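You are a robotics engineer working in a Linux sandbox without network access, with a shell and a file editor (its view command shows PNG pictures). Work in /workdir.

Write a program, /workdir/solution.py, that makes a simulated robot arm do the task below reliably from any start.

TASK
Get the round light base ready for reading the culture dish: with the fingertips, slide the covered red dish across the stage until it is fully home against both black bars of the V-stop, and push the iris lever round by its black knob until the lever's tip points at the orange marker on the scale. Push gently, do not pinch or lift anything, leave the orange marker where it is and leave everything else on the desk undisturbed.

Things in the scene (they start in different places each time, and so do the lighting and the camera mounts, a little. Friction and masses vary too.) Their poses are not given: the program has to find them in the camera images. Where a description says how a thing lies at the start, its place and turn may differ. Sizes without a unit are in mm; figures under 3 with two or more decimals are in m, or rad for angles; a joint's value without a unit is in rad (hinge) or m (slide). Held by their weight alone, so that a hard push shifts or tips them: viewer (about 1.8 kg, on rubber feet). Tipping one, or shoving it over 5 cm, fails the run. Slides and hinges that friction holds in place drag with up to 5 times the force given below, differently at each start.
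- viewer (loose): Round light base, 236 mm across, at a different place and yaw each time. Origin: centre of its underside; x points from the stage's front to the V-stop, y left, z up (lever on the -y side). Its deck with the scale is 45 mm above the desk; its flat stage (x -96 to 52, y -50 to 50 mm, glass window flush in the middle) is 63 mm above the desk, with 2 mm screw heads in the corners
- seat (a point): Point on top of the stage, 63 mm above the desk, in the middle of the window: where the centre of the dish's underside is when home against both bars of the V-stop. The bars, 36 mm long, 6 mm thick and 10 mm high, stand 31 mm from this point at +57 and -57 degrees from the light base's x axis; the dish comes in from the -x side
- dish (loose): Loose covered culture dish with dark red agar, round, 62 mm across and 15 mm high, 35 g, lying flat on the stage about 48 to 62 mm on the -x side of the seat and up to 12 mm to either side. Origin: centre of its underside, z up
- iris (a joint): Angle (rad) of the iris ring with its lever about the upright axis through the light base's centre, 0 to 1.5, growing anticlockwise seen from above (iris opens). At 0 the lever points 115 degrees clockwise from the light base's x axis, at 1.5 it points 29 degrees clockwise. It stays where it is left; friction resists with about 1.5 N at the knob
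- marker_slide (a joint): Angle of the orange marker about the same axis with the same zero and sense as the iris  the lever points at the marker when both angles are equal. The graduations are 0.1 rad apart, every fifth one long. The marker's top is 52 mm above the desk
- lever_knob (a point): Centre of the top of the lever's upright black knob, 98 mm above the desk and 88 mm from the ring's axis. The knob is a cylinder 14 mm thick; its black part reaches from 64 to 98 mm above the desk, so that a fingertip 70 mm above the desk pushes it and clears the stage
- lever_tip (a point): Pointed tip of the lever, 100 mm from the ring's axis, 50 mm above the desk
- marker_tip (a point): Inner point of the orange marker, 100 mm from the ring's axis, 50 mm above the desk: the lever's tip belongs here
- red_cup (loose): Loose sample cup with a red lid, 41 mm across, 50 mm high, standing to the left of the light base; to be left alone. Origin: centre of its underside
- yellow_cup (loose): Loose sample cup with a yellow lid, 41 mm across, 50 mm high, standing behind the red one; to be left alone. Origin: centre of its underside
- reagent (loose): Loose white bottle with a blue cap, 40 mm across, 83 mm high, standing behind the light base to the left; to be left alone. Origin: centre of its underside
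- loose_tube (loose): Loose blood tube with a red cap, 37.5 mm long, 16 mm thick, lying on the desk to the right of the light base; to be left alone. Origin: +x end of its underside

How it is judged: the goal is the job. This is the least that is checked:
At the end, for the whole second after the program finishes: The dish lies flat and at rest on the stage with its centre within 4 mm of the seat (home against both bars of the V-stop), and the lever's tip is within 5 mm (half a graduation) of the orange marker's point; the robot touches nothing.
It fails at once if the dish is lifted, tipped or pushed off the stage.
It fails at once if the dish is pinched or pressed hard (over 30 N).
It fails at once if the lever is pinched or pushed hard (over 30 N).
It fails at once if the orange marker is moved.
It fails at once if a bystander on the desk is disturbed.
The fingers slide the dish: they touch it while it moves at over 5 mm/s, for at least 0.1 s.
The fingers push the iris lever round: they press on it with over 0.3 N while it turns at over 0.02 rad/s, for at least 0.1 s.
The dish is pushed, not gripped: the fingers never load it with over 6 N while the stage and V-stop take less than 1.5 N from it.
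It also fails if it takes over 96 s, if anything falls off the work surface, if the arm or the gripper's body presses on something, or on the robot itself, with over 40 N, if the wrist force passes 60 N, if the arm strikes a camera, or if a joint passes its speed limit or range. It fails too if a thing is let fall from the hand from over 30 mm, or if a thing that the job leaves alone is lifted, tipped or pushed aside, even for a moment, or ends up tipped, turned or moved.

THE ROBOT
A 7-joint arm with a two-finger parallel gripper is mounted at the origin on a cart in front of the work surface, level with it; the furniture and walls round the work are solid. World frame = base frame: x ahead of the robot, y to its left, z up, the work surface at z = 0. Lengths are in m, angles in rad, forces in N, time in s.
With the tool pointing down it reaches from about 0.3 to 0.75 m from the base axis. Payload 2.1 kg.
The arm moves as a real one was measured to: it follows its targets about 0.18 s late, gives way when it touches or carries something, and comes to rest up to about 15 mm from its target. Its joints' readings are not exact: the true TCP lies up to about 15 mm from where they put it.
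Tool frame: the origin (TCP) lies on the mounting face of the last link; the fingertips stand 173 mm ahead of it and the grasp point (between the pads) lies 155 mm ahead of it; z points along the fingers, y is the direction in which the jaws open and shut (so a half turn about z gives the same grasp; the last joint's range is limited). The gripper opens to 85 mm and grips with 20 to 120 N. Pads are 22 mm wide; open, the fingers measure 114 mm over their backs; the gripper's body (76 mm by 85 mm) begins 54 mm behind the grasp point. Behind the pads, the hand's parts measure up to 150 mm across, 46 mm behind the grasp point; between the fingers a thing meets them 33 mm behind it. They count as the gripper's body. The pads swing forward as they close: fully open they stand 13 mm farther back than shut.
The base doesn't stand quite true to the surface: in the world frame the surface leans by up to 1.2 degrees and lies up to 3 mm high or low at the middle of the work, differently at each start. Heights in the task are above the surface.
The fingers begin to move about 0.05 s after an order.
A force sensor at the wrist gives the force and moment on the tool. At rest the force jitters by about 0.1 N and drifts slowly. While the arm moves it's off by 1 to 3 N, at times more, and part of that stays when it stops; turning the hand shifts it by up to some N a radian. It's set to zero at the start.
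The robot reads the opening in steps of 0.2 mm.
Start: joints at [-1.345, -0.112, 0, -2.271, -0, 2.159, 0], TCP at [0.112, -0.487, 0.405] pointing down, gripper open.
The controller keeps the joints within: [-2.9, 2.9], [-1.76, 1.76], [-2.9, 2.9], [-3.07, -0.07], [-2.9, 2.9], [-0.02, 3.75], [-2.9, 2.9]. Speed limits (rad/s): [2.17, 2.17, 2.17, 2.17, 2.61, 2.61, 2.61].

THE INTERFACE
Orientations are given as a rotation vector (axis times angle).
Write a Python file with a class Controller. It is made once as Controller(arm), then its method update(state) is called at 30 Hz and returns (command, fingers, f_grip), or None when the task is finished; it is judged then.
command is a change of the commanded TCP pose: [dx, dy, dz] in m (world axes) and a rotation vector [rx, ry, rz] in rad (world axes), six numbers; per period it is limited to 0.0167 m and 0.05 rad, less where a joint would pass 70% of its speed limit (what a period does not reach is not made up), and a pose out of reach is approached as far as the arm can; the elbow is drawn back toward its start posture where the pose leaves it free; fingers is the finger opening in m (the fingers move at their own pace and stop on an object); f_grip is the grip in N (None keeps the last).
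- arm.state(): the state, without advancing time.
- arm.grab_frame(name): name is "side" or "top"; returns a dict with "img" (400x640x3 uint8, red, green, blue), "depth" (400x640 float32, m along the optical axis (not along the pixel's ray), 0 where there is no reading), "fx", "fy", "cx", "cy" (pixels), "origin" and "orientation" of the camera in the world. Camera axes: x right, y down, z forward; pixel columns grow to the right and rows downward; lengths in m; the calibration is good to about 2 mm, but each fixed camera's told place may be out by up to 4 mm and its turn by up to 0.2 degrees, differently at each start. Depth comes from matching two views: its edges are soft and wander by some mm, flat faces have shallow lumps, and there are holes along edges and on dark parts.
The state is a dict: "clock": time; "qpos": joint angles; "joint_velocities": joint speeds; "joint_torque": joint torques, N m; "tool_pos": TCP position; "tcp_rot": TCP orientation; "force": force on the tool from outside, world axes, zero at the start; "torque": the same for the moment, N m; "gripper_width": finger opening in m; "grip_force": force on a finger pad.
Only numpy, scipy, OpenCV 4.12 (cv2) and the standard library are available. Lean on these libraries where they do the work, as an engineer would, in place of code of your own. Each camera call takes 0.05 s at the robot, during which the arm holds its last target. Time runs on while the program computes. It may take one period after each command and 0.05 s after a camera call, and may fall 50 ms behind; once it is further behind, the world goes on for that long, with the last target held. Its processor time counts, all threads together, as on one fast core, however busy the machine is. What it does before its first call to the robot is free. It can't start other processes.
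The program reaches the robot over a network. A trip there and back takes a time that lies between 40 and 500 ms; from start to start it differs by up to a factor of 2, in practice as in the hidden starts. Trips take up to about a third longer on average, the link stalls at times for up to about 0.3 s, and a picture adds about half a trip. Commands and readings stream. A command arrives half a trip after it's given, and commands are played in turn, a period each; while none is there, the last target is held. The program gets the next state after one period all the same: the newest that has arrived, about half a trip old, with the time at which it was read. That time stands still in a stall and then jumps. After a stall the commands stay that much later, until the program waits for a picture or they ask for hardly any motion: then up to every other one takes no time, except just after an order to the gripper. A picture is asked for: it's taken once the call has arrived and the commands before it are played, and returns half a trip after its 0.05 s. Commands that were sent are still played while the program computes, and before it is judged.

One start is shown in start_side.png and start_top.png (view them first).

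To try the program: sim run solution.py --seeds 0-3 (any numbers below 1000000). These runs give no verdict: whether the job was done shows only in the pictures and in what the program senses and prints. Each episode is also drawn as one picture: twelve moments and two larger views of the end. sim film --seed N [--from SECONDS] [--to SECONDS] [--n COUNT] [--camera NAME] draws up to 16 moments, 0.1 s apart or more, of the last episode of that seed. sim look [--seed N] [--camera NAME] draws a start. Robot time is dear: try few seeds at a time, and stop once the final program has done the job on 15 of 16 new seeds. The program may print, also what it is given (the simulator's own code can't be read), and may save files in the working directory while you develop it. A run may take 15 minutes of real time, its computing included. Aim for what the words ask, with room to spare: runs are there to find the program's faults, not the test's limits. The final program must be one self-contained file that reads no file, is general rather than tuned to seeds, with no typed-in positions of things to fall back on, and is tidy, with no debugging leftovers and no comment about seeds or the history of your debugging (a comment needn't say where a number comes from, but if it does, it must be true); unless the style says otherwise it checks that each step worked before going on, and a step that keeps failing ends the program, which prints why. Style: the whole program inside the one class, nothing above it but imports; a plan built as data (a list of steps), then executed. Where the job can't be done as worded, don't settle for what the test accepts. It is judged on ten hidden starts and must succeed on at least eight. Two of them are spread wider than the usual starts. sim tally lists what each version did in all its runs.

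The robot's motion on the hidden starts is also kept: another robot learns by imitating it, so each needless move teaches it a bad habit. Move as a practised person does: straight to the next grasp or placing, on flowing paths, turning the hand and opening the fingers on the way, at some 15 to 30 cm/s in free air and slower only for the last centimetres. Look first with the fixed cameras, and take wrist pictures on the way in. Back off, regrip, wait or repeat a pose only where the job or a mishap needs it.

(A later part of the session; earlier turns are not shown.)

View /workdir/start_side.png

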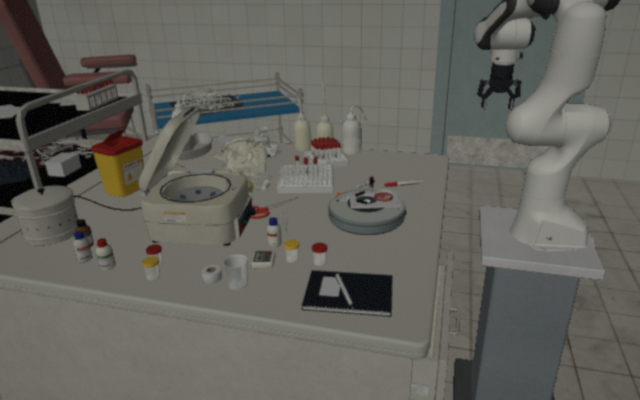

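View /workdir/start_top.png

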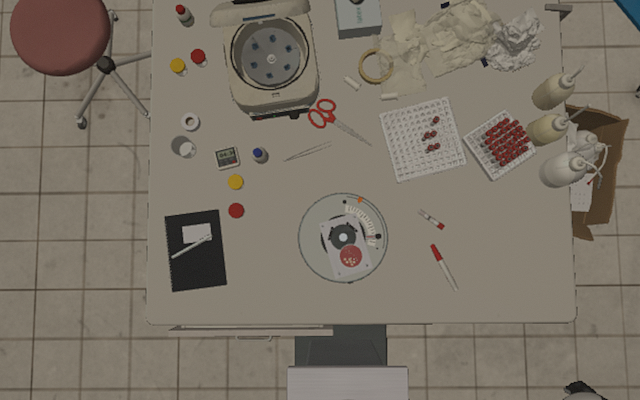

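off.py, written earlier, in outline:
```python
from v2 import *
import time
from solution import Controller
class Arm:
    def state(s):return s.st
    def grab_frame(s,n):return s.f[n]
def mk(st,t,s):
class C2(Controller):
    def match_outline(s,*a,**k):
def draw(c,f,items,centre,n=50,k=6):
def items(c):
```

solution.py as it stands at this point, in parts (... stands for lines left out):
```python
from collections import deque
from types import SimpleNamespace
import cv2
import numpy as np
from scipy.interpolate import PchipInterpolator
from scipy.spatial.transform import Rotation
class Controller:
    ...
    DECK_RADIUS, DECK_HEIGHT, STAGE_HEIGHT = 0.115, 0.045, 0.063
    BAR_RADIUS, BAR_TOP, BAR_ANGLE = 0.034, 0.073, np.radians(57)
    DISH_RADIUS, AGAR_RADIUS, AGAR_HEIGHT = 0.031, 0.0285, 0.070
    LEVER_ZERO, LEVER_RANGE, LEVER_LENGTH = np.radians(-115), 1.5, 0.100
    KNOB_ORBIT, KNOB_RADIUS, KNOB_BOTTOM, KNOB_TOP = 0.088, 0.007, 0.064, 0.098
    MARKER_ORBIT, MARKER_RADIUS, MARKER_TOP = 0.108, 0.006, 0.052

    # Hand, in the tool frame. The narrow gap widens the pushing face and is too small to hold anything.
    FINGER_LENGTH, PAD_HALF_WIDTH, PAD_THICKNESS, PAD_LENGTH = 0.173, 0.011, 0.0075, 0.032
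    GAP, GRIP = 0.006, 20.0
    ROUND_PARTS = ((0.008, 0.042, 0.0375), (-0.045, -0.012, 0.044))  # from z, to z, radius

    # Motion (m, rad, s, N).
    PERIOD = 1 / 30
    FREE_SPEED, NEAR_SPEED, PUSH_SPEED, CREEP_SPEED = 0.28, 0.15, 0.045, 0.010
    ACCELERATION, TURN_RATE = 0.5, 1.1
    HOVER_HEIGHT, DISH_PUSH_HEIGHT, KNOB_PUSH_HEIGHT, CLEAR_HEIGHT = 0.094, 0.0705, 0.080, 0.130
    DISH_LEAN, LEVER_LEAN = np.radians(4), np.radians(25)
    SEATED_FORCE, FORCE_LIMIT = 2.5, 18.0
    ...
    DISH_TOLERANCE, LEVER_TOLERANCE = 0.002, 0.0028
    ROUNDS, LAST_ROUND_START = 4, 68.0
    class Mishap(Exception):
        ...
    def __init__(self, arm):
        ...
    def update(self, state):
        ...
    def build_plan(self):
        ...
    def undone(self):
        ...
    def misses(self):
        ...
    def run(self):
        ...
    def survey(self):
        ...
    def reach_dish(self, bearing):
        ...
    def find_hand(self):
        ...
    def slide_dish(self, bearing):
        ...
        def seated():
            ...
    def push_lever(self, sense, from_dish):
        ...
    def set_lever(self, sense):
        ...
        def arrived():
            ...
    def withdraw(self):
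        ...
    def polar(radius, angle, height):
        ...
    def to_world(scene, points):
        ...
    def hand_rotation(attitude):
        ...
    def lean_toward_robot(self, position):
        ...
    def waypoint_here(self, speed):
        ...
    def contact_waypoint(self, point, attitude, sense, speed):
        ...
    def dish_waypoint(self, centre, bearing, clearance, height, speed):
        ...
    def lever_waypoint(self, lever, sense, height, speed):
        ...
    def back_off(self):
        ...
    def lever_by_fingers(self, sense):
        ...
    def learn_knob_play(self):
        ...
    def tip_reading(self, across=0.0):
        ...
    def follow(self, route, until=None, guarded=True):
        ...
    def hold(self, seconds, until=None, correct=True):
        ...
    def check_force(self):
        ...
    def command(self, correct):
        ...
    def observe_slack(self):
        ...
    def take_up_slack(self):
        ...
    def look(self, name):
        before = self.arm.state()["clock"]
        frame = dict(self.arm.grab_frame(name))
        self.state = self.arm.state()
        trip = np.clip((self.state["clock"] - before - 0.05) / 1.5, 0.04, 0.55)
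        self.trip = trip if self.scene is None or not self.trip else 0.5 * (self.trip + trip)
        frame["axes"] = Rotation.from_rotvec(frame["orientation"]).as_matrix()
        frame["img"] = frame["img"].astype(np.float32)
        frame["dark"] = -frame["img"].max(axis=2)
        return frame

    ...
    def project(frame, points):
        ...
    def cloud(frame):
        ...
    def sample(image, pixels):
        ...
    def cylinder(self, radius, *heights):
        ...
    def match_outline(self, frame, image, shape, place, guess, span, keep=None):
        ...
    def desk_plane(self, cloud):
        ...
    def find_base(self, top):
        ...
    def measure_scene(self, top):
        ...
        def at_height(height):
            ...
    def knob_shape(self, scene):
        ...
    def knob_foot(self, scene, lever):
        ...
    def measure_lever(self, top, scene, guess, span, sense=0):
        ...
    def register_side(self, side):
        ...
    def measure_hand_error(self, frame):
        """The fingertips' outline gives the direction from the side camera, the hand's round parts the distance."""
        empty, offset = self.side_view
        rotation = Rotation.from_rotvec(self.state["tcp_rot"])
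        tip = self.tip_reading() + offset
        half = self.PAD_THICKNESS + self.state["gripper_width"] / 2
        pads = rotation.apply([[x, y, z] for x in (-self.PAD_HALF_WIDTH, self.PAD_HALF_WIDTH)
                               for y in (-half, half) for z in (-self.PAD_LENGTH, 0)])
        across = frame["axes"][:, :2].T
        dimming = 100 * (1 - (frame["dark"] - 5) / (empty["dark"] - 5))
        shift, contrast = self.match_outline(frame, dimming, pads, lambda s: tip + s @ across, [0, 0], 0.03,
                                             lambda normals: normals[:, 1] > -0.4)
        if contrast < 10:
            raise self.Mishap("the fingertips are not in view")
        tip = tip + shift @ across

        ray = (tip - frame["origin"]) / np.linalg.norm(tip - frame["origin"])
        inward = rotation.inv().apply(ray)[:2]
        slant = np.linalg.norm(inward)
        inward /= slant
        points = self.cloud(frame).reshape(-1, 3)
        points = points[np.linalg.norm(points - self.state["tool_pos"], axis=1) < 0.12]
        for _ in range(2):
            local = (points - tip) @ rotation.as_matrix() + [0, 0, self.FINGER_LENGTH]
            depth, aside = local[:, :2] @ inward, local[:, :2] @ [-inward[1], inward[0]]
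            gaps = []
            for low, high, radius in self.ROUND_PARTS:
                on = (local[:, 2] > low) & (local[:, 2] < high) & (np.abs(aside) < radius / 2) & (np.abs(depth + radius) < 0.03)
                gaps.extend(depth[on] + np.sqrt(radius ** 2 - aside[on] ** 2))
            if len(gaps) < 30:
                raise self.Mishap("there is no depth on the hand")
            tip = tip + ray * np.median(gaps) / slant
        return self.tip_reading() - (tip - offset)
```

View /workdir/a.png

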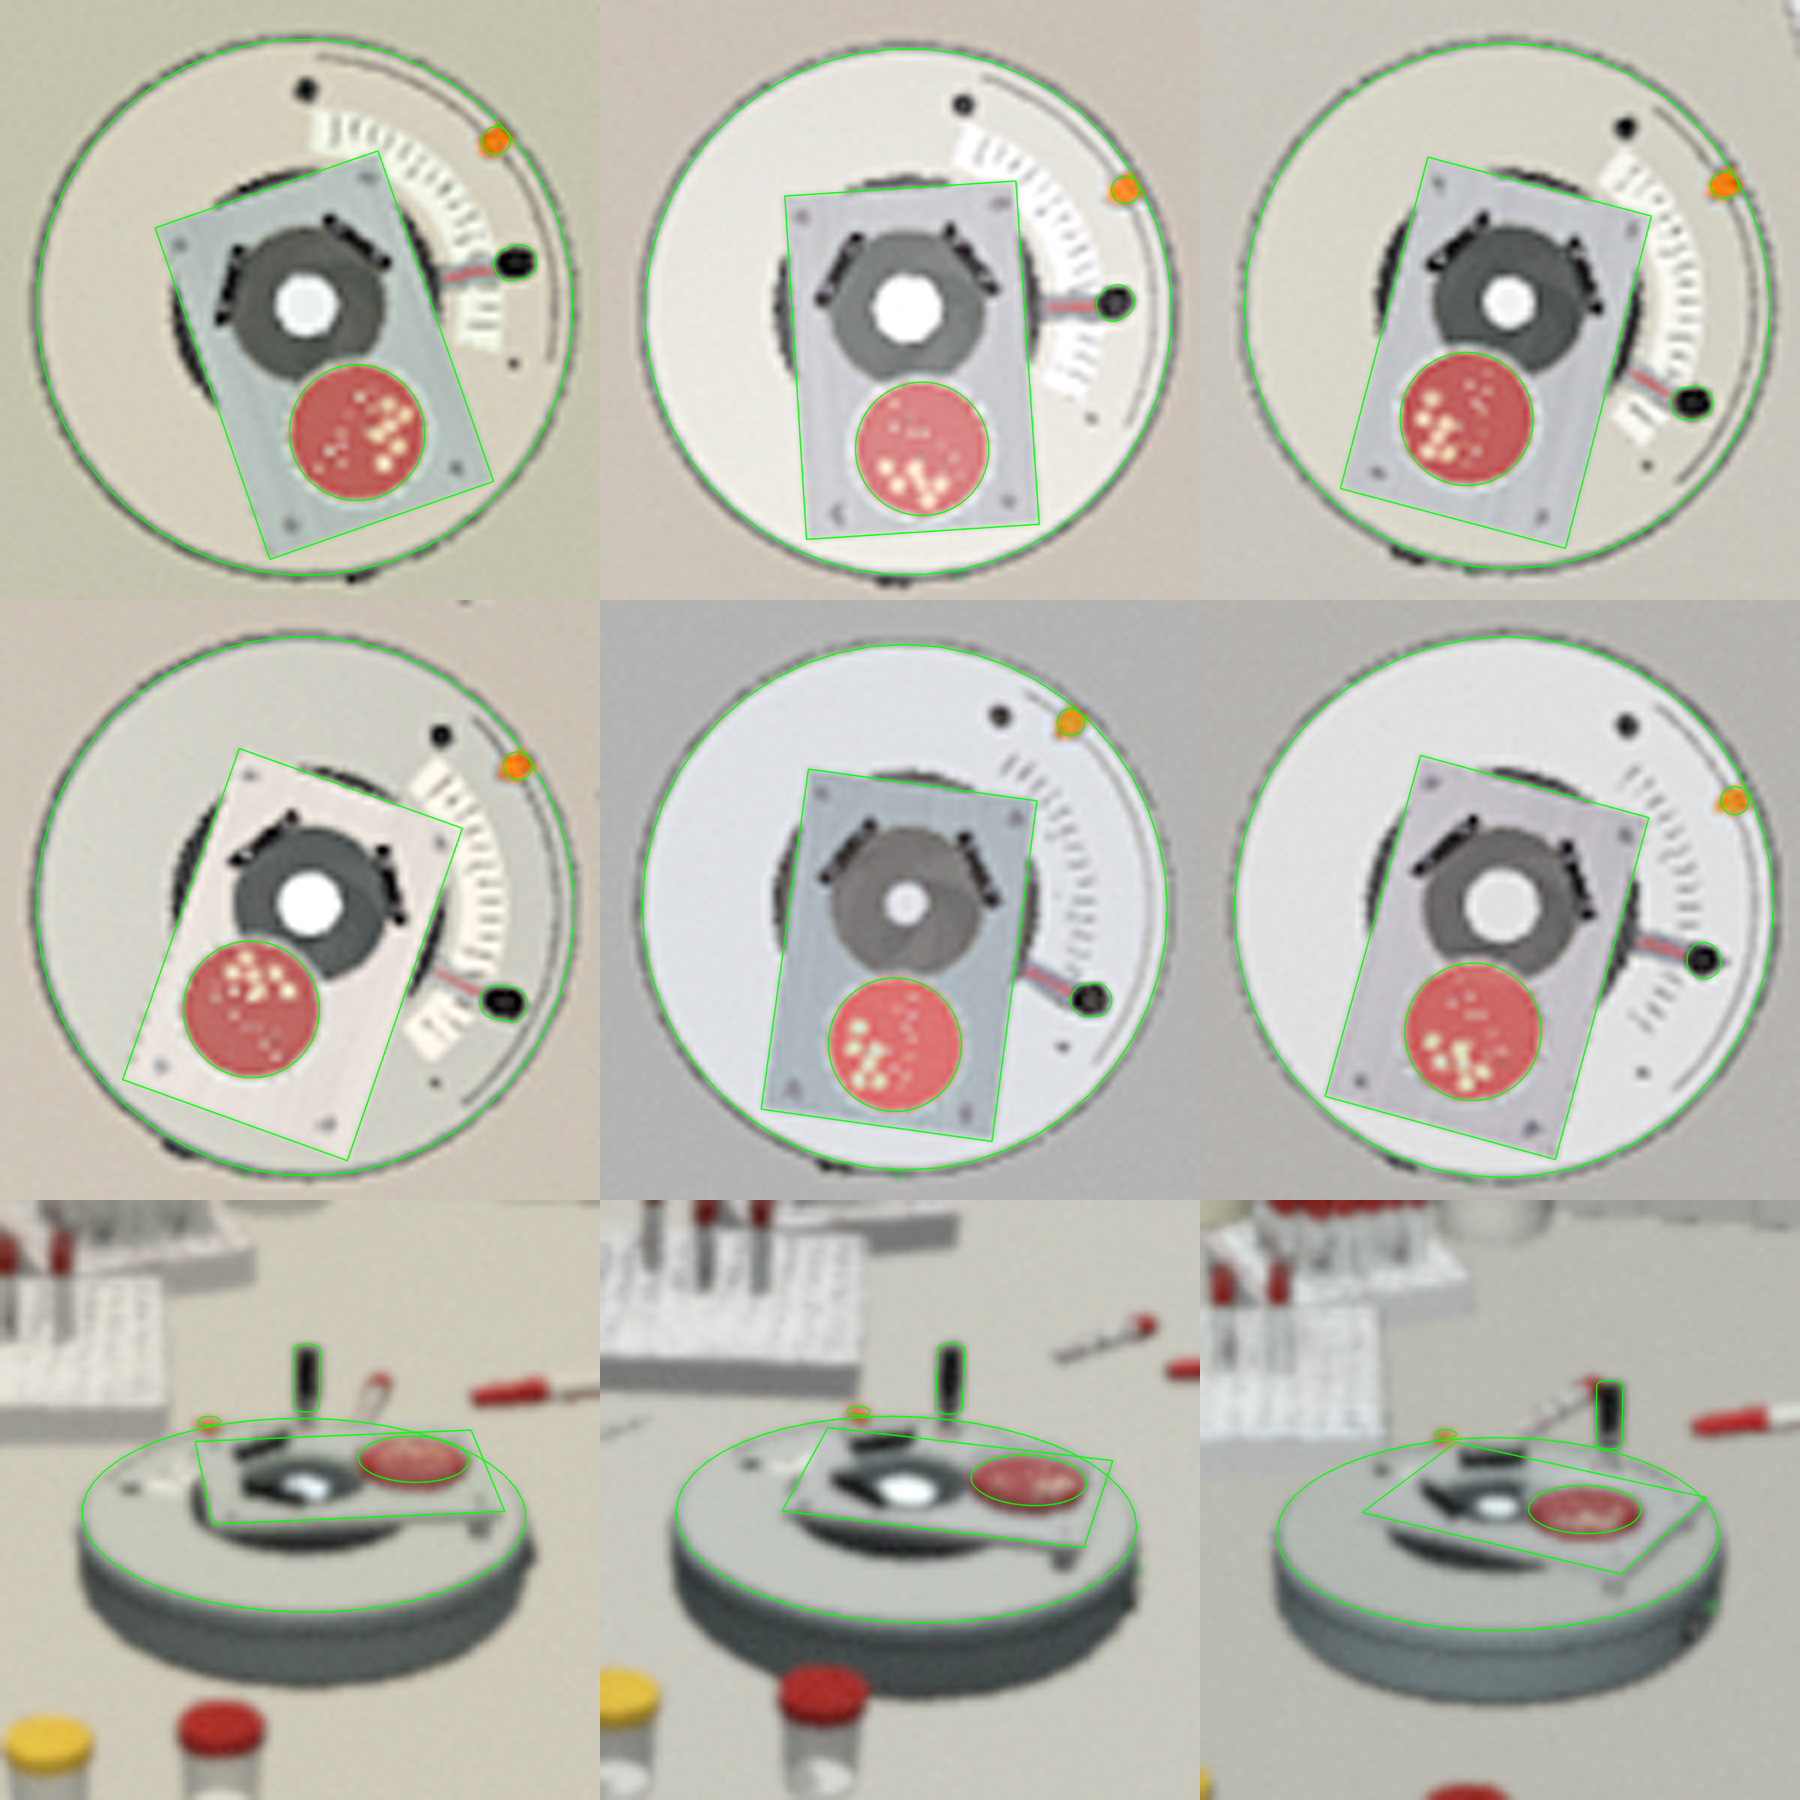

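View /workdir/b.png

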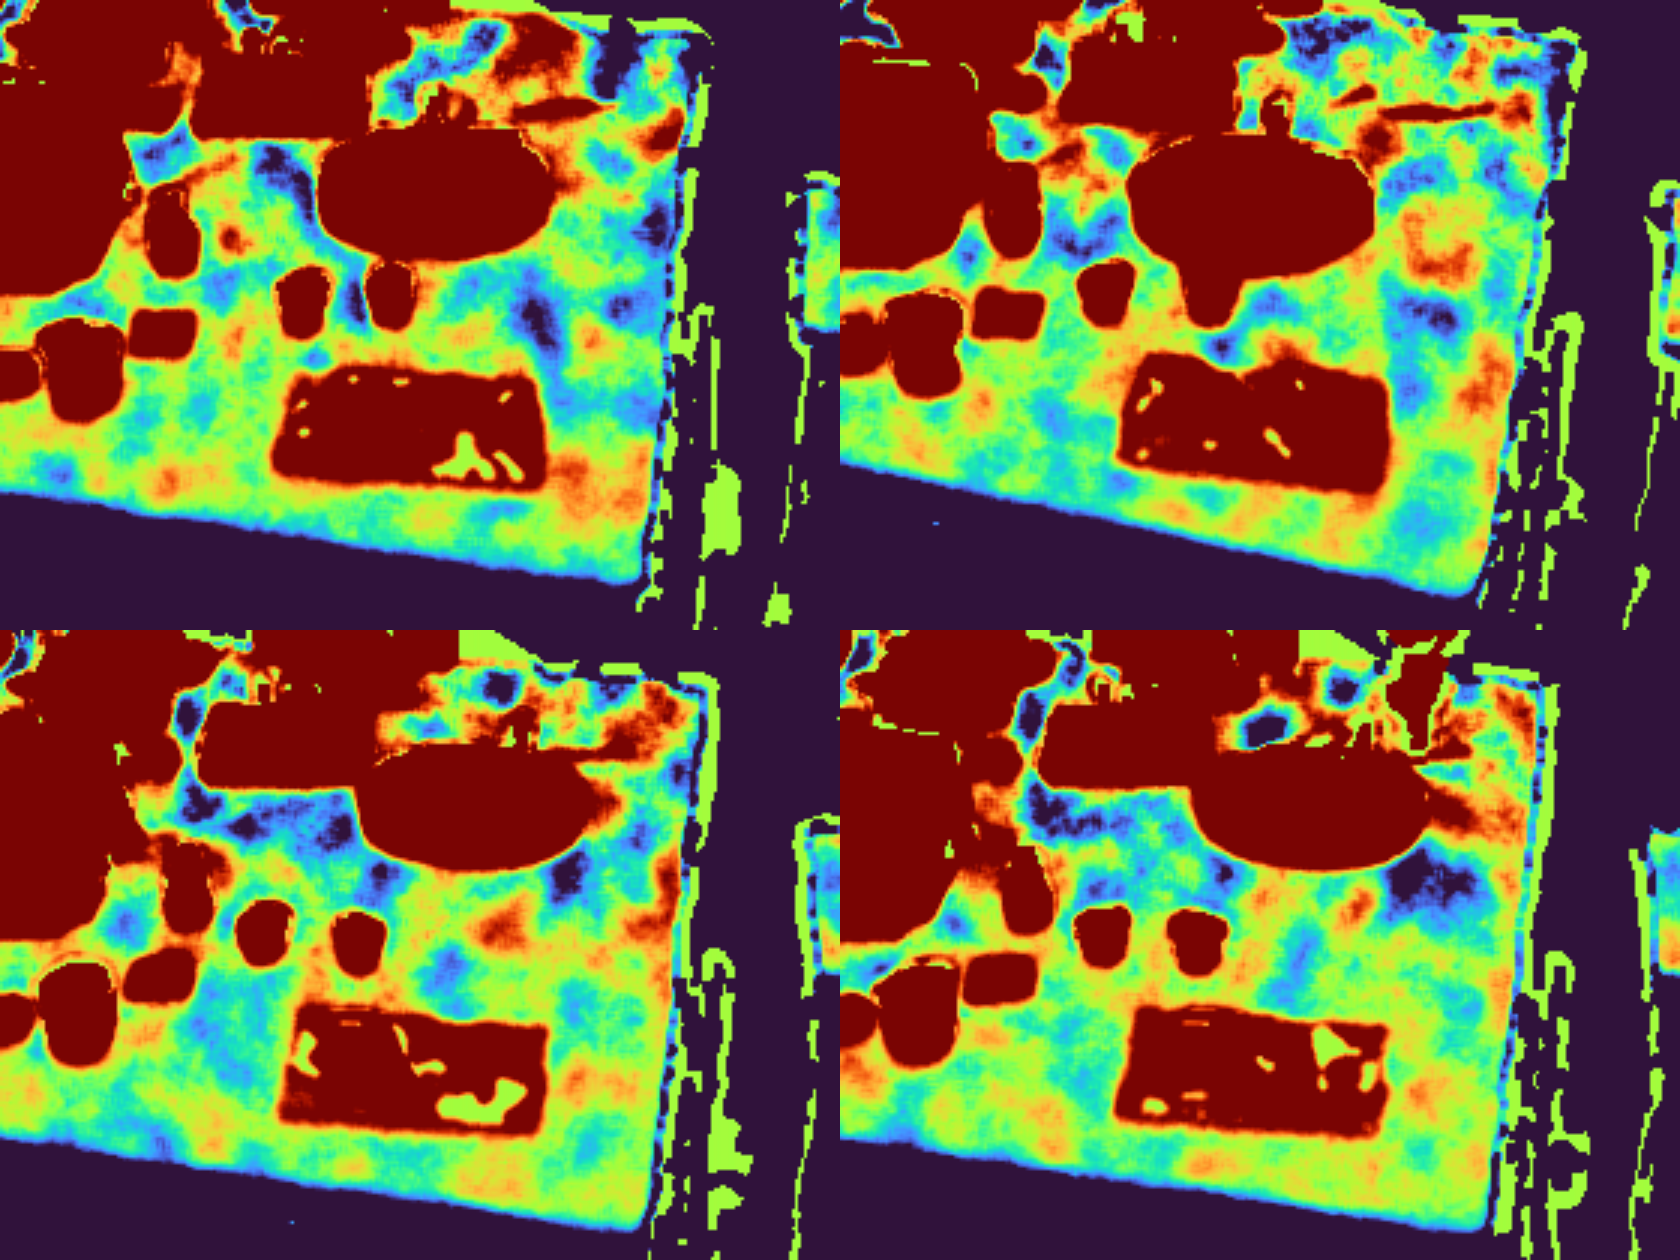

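```bash
cd /workdir; python3 - <<'E'
s=open('solution.py').read()
s=s.replace('frame["img"] = frame["img"].astype(np.float32)','frame["img"] = 255 * (frame["img"].astype(np.float32) / 255) ** 2.2  # edges blur evenly in linear light')
s=s.replace('0.0075, 0.032','0.0075, 0.024').replace('(frame["dark"] - 5) / (empty["dark"] - 5)','(frame["dark"] - 2) / (empty["dark"] - 2)')
open('solution.py','w').write(s)
E
sed -i 's/(.141,.173)/(.149,.173)/' off.py; python3 off.py
```

View /workdir/b.png

```text
[521.9  16.9   1.9] yaw 18.0 [-57.4  -1.9] lever 0.301 marker 0.815 half 0.301 0.301 [ 0.4 -3.4  1.9] [26, 49, 69, 74, 46, 75, 77] 0.10
[521.9  16.8   1.8] yaw 18.0 [-57.4  -2. ] lever 0.301 marker 0.815 half 0.301 0.301 [ 0.3 -3.1  1.9] [25, 49, 70, 74, 46, 75, 77] 0.10
[552.9  64.2  -3.1] yaw 3.5 [-60.6  -1.5] lever 0.380 marker 0.867 half 0.378 0.381 [-2.3  7.8  7. ] [50, 55, 83, 88, 43, 91, 86] 0.09
[552.8  64.3  -2.9] yaw 3.5 [-60.6  -1.4] lever 0.379 marker 0.867 half 0.377 0.380 [-2.2  7.4  6.8] [51, 55, 83, 88, 43, 91, 87] 0.09
[543.4   1.6  -0.3] yaw -16.5 [-53.3   5.2] lever 0.179 marker 1.195 half 0.177 0.180 [ 3.3  1.9 -8. ] [29, 50, 81, 69, 30, 75, 68] 0.09
[543.4   1.5  -0.7] yaw -16.5 [-53.5   5.3] lever 0.177 marker 1.194 half 0.175 0.177 [ 3.4  1.9 -7.6] [29, 50, 81, 68, 30, 76, 68] 0.09
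[503.8 -67.1   6.3] yaw -20.0 [-50.2   8.9] lever 0.306 marker 1.368 half 0.305 0.308 [-5.3  9.2 -8.2] [20, 42, 73, 58, 38, 62, 59] 0.10
[503.8 -67.2   6.1] yaw -19.5 [-50.1   9.4] lever 0.297 marker 1.360 half 0.294 0.300 [-5.2  9.1 -7.9] [19, 42, 71, 60, 38, 62, 61] 0.10
[522.6  15.6  -1.5] yaw -9.0 [-60.7  -2.9] lever 0.082 marker 1.407 half 0.081 0.084 [ 0.5  0.6 -2.3] [50, 68, 74, 79, 49, 82, 77] 0.10
[522.7  15.6  -1.1] yaw -9.0 [-60.8  -2.9] lever 0.081 marker 1.407 half 0.081 0.081 [ 0.5  0.6 -2.7] [50, 68, 72, 81, 49, 82, 82] 0.10
[488.3 155.8   2.9] yaw -17.0 [-53.4  -2.8] lever 0.445 marker 1.127 half 0.447 0.445 [ 4.9 -5.8 -0.7] [46, 53, 73, 65, 44, 64, 79] 0.10
[488.3 155.8   3.2] yaw -17.0 [-53.4  -2.9] lever 0.444 marker 1.125 half 0.448 0.443 [ 5.1 -5.8 -0.9] [45, 53, 72, 63, 44, 66, 78] 0.10
[ 1.6  0.7 -1.3] [52]
[ 0.6 -2.  -0.3] [42]
[ 4.5 -0.3  0.5] [15]
[ 2.8 -0.5 -1.5] [45]
[ 2.3 -2.2  0.4] [50]
[-0.7 -1.9 -1. ] [45]
[-1.2 -1.7  1.8] [48]
[-3.1 -4.8 -6.2] [33]
[-3.5 -5.1 -3.9] [45]
```

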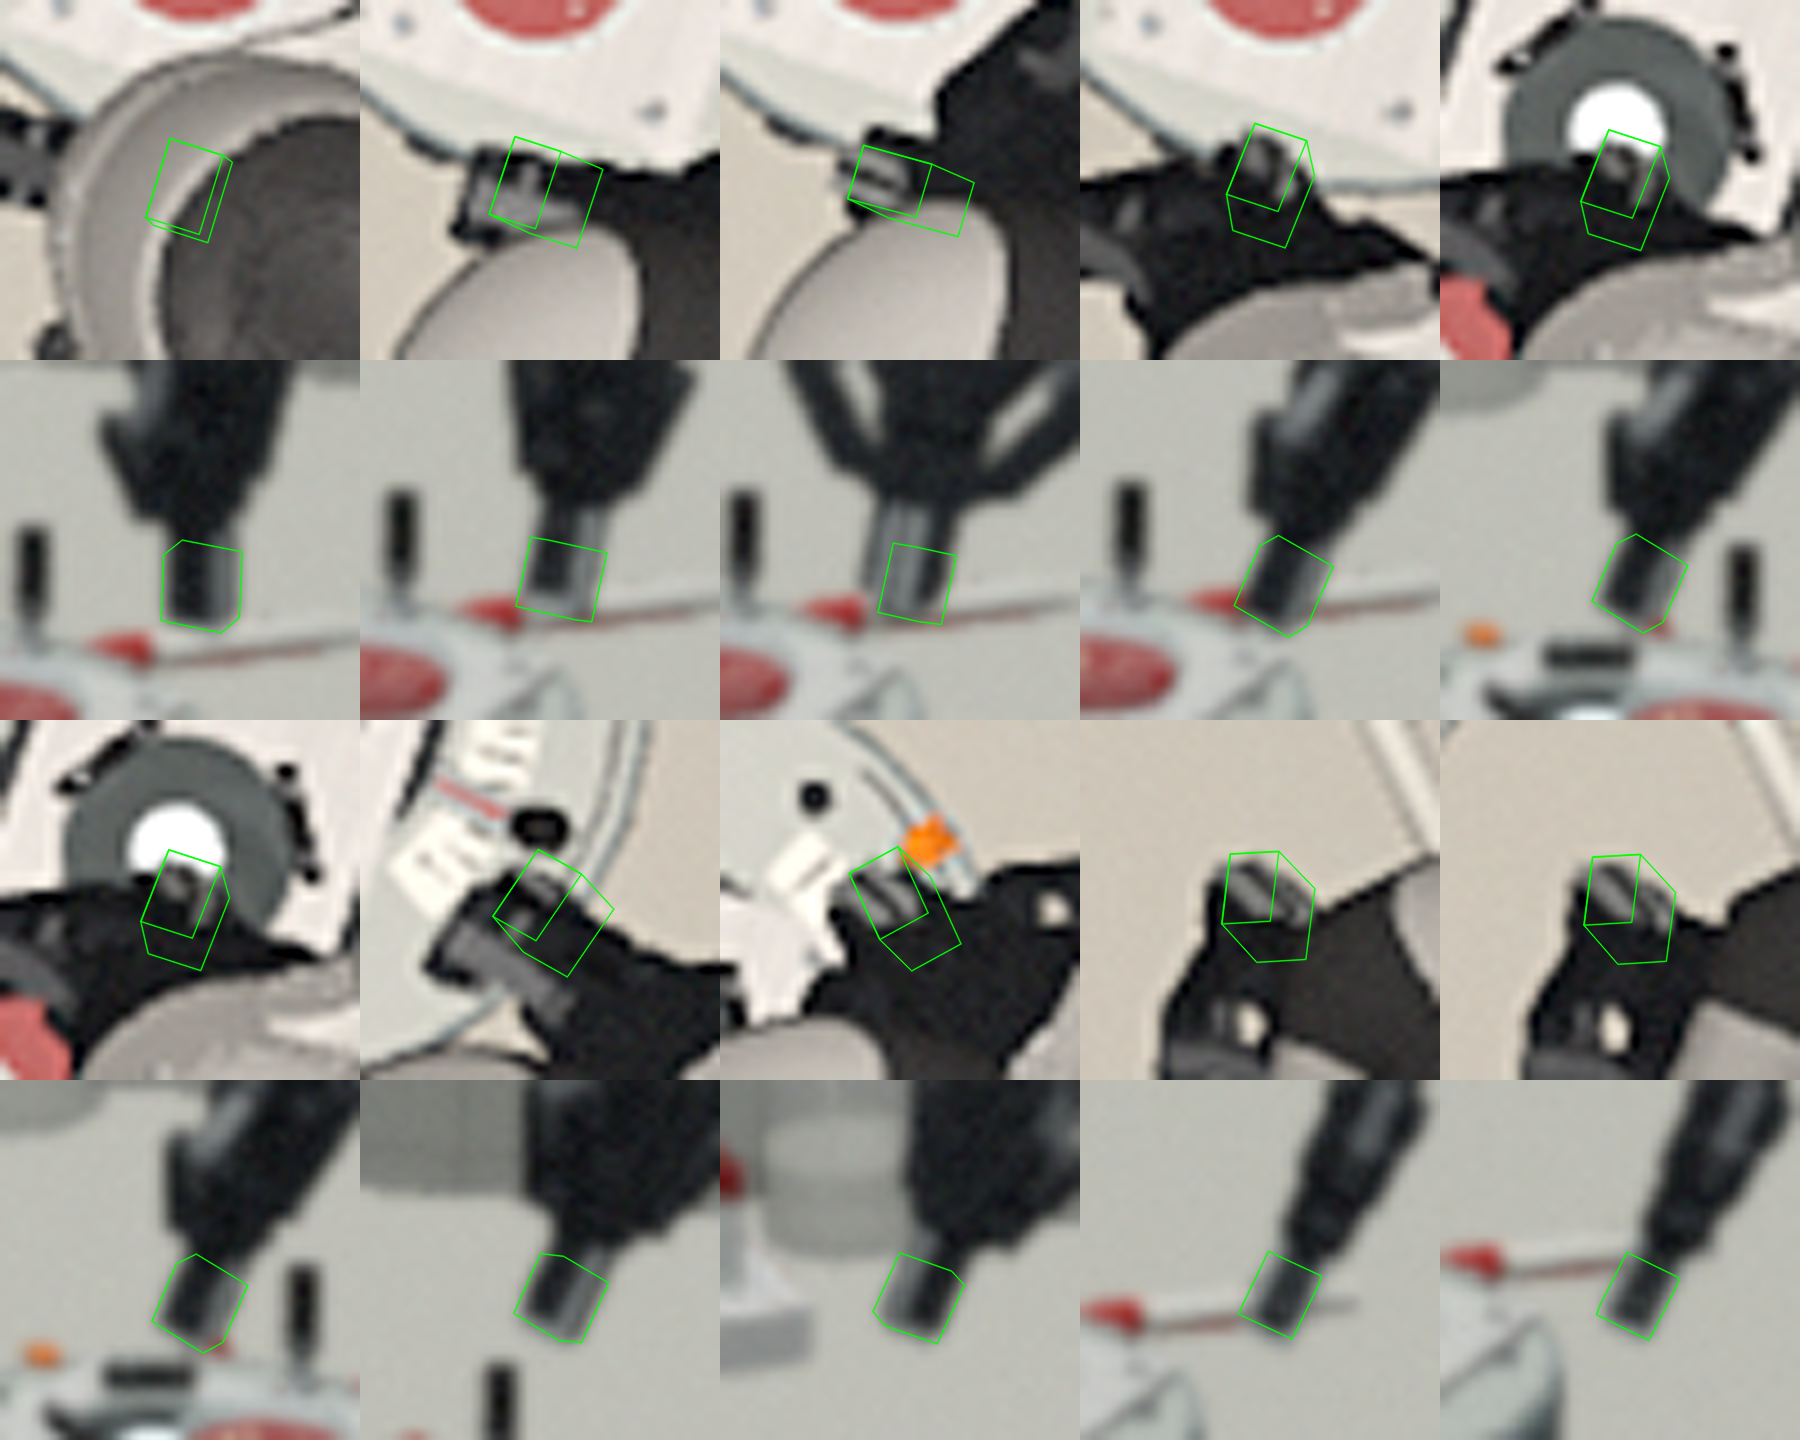

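```bash
cd /workdir; cat > tail.py <<'E'

import pickle, time
Base = Controller
class Controller(Base):
    def __init__(s, arm):
        super().__init__(arm); s.L=[]; s.P=[]; s.step=''
    def look(s, name):
        f=super().look(name)
        s.P.append((name,len(s.L),s.state,dict(f,img=(255*(f['img']/255)**(1/2.2)+.5).astype('u1'),dark=None),s.scene and dict(vars(s.scene)),s.trip)); return f
    def update(s, st):
        r=super().update(st)
        g=s.routine.gi_yieldfrom
        s.L.append((st,s.aim.copy(),s.slack.copy(),s.attitude.copy(),g.__name__ if g else ''))
        if r is None:
            print('hand',np.round(s.hand_error*1e3,1) if s.hand_error is not None else None,'play',{k:round(float(v),3) for k,v in s.knob_play.items()},'trip %.2f'%s.trip)
            pickle.dump((s.L,s.P,vars(s.scene),s.hand_error,s.side_view[1]),open("/workdir/data/r_%.3f_%.3f.pkl"%tuple(s.P[0][3]['origin'][:2]),"wb"))
            print("r_%.3f_%.3f"%tuple(s.P[0][3]['origin'][:2]))
        return r
E
cat > an.py <<'E'
import sys
from off import *
def load(n): return pickle.load(open(f'data/{n}.pkl','rb'))
def table(n,k=5):
    L,P,sc,he,so=load(n);sc=P[2][4];A=sc['axes'];o=sc['origin']
    print(n,'o',o*1e3,'yaw',np.degrees(sc['yaw']),'dish',sc['dish']*1e3,sc['lever'],sc['marker'],[round(p[5],2) for p in P])
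    for st,aim,sl,att,nm in L[::k]:
        r=R.from_rotvec(st['tcp_rot']);e=(st['tool_pos']+r.apply([.011,0,.173])-he-o)@A;a=(aim+Controller.hand_rotation(att).apply([.011,0,0])-he-o)@A
        f=st['force']@A
        if 'lever' in nm or nm=='withdraw':
            pol=lambda e:np.array([np.hypot(*e[:2])*1e3,(np.arctan2(e[1],e[0])+np.radians(115)+7/88-sc['marker'])*88,e[2]*1e3]);print('%5.2f %-10s'%(st['clock'],nm[:10]),pol(a),pol(e),sl@A*1e3,f)
        elif nm!='reach_dish' or e[1]>-.05: print('%5.2f %-10s'%(st['clock'],nm[:10]),a*1e3,e*1e3,sl@A*1e3,f)
def sheet(names):
    rows=[]
    for n in names:
        L,P,sc,he,so=load(n);c=Controller(None);c.hand_error=he;from types import SimpleNamespace as N;c.scene=N(**sc);row=[]
        for p in (P[2],P[3],P[-1]):
            pd=pads(c,p[2])
            if p[0]=='side':row.append(draw(c,p[3],[pd+so],pd.mean(0),30,7))
            elif p is P[-1]:row.append(draw(c,p[3],[],sc['origin']+[0,-.02,.05],42,5))
            else:row.append(draw(c,p[3],[pd[1::2]],pd.mean(0),30,7))
        rows.append(np.hstack(row))
    cv2.imwrite('a.png',np.vstack(rows))
if __name__=='__main__':
    for n in sys.argv[2:]:
        if int(sys.argv[1]):table(n,int(sys.argv[1]))
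    sheet(sys.argv[2:])
E
cat solution.py tail.py > dev.py; sim run dev.py --seeds 0-1
```

```text
seed 0: ran (27.03 s, 0.14 s of it while the program computed)
  peaks (forces smoothed over 0.04 s; joint_speed as a share of its limit): {'wrist_N': 3.76, 'joint_speed': 0.53}
  printed:
    Mishap: could not slide the dish home: the V-stop never pushed back
    Done: dish 0.6 mm from the seat, lever 1.4 mm from the marker
    hand [ 2.4  0.9 -0.5] play {1: -0.042, -1: 0.0} trip 0.54
    r_0.498_0.069
seed 1: ran (19.7 s, 0.15 s of it while the program computed)
  peaks (forces smoothed over 0.04 s; joint_speed as a share of its limit): {'wrist_N': 6.88, 'joint_speed': 0.59}
  printed:
    Done: dish 0.1 mm from the seat, lever 0.6 mm from the marker
    hand [ 7.  -4.3  4.1] play {1: -0.017, -1: 0.0} trip 0.29
    r_0.523_0.075
seed 0 drawn, picture: /workdir/pics/film_9_0.png
seed 1 drawn, picture: /workdir/pics/film_9_1.png
2 run
```

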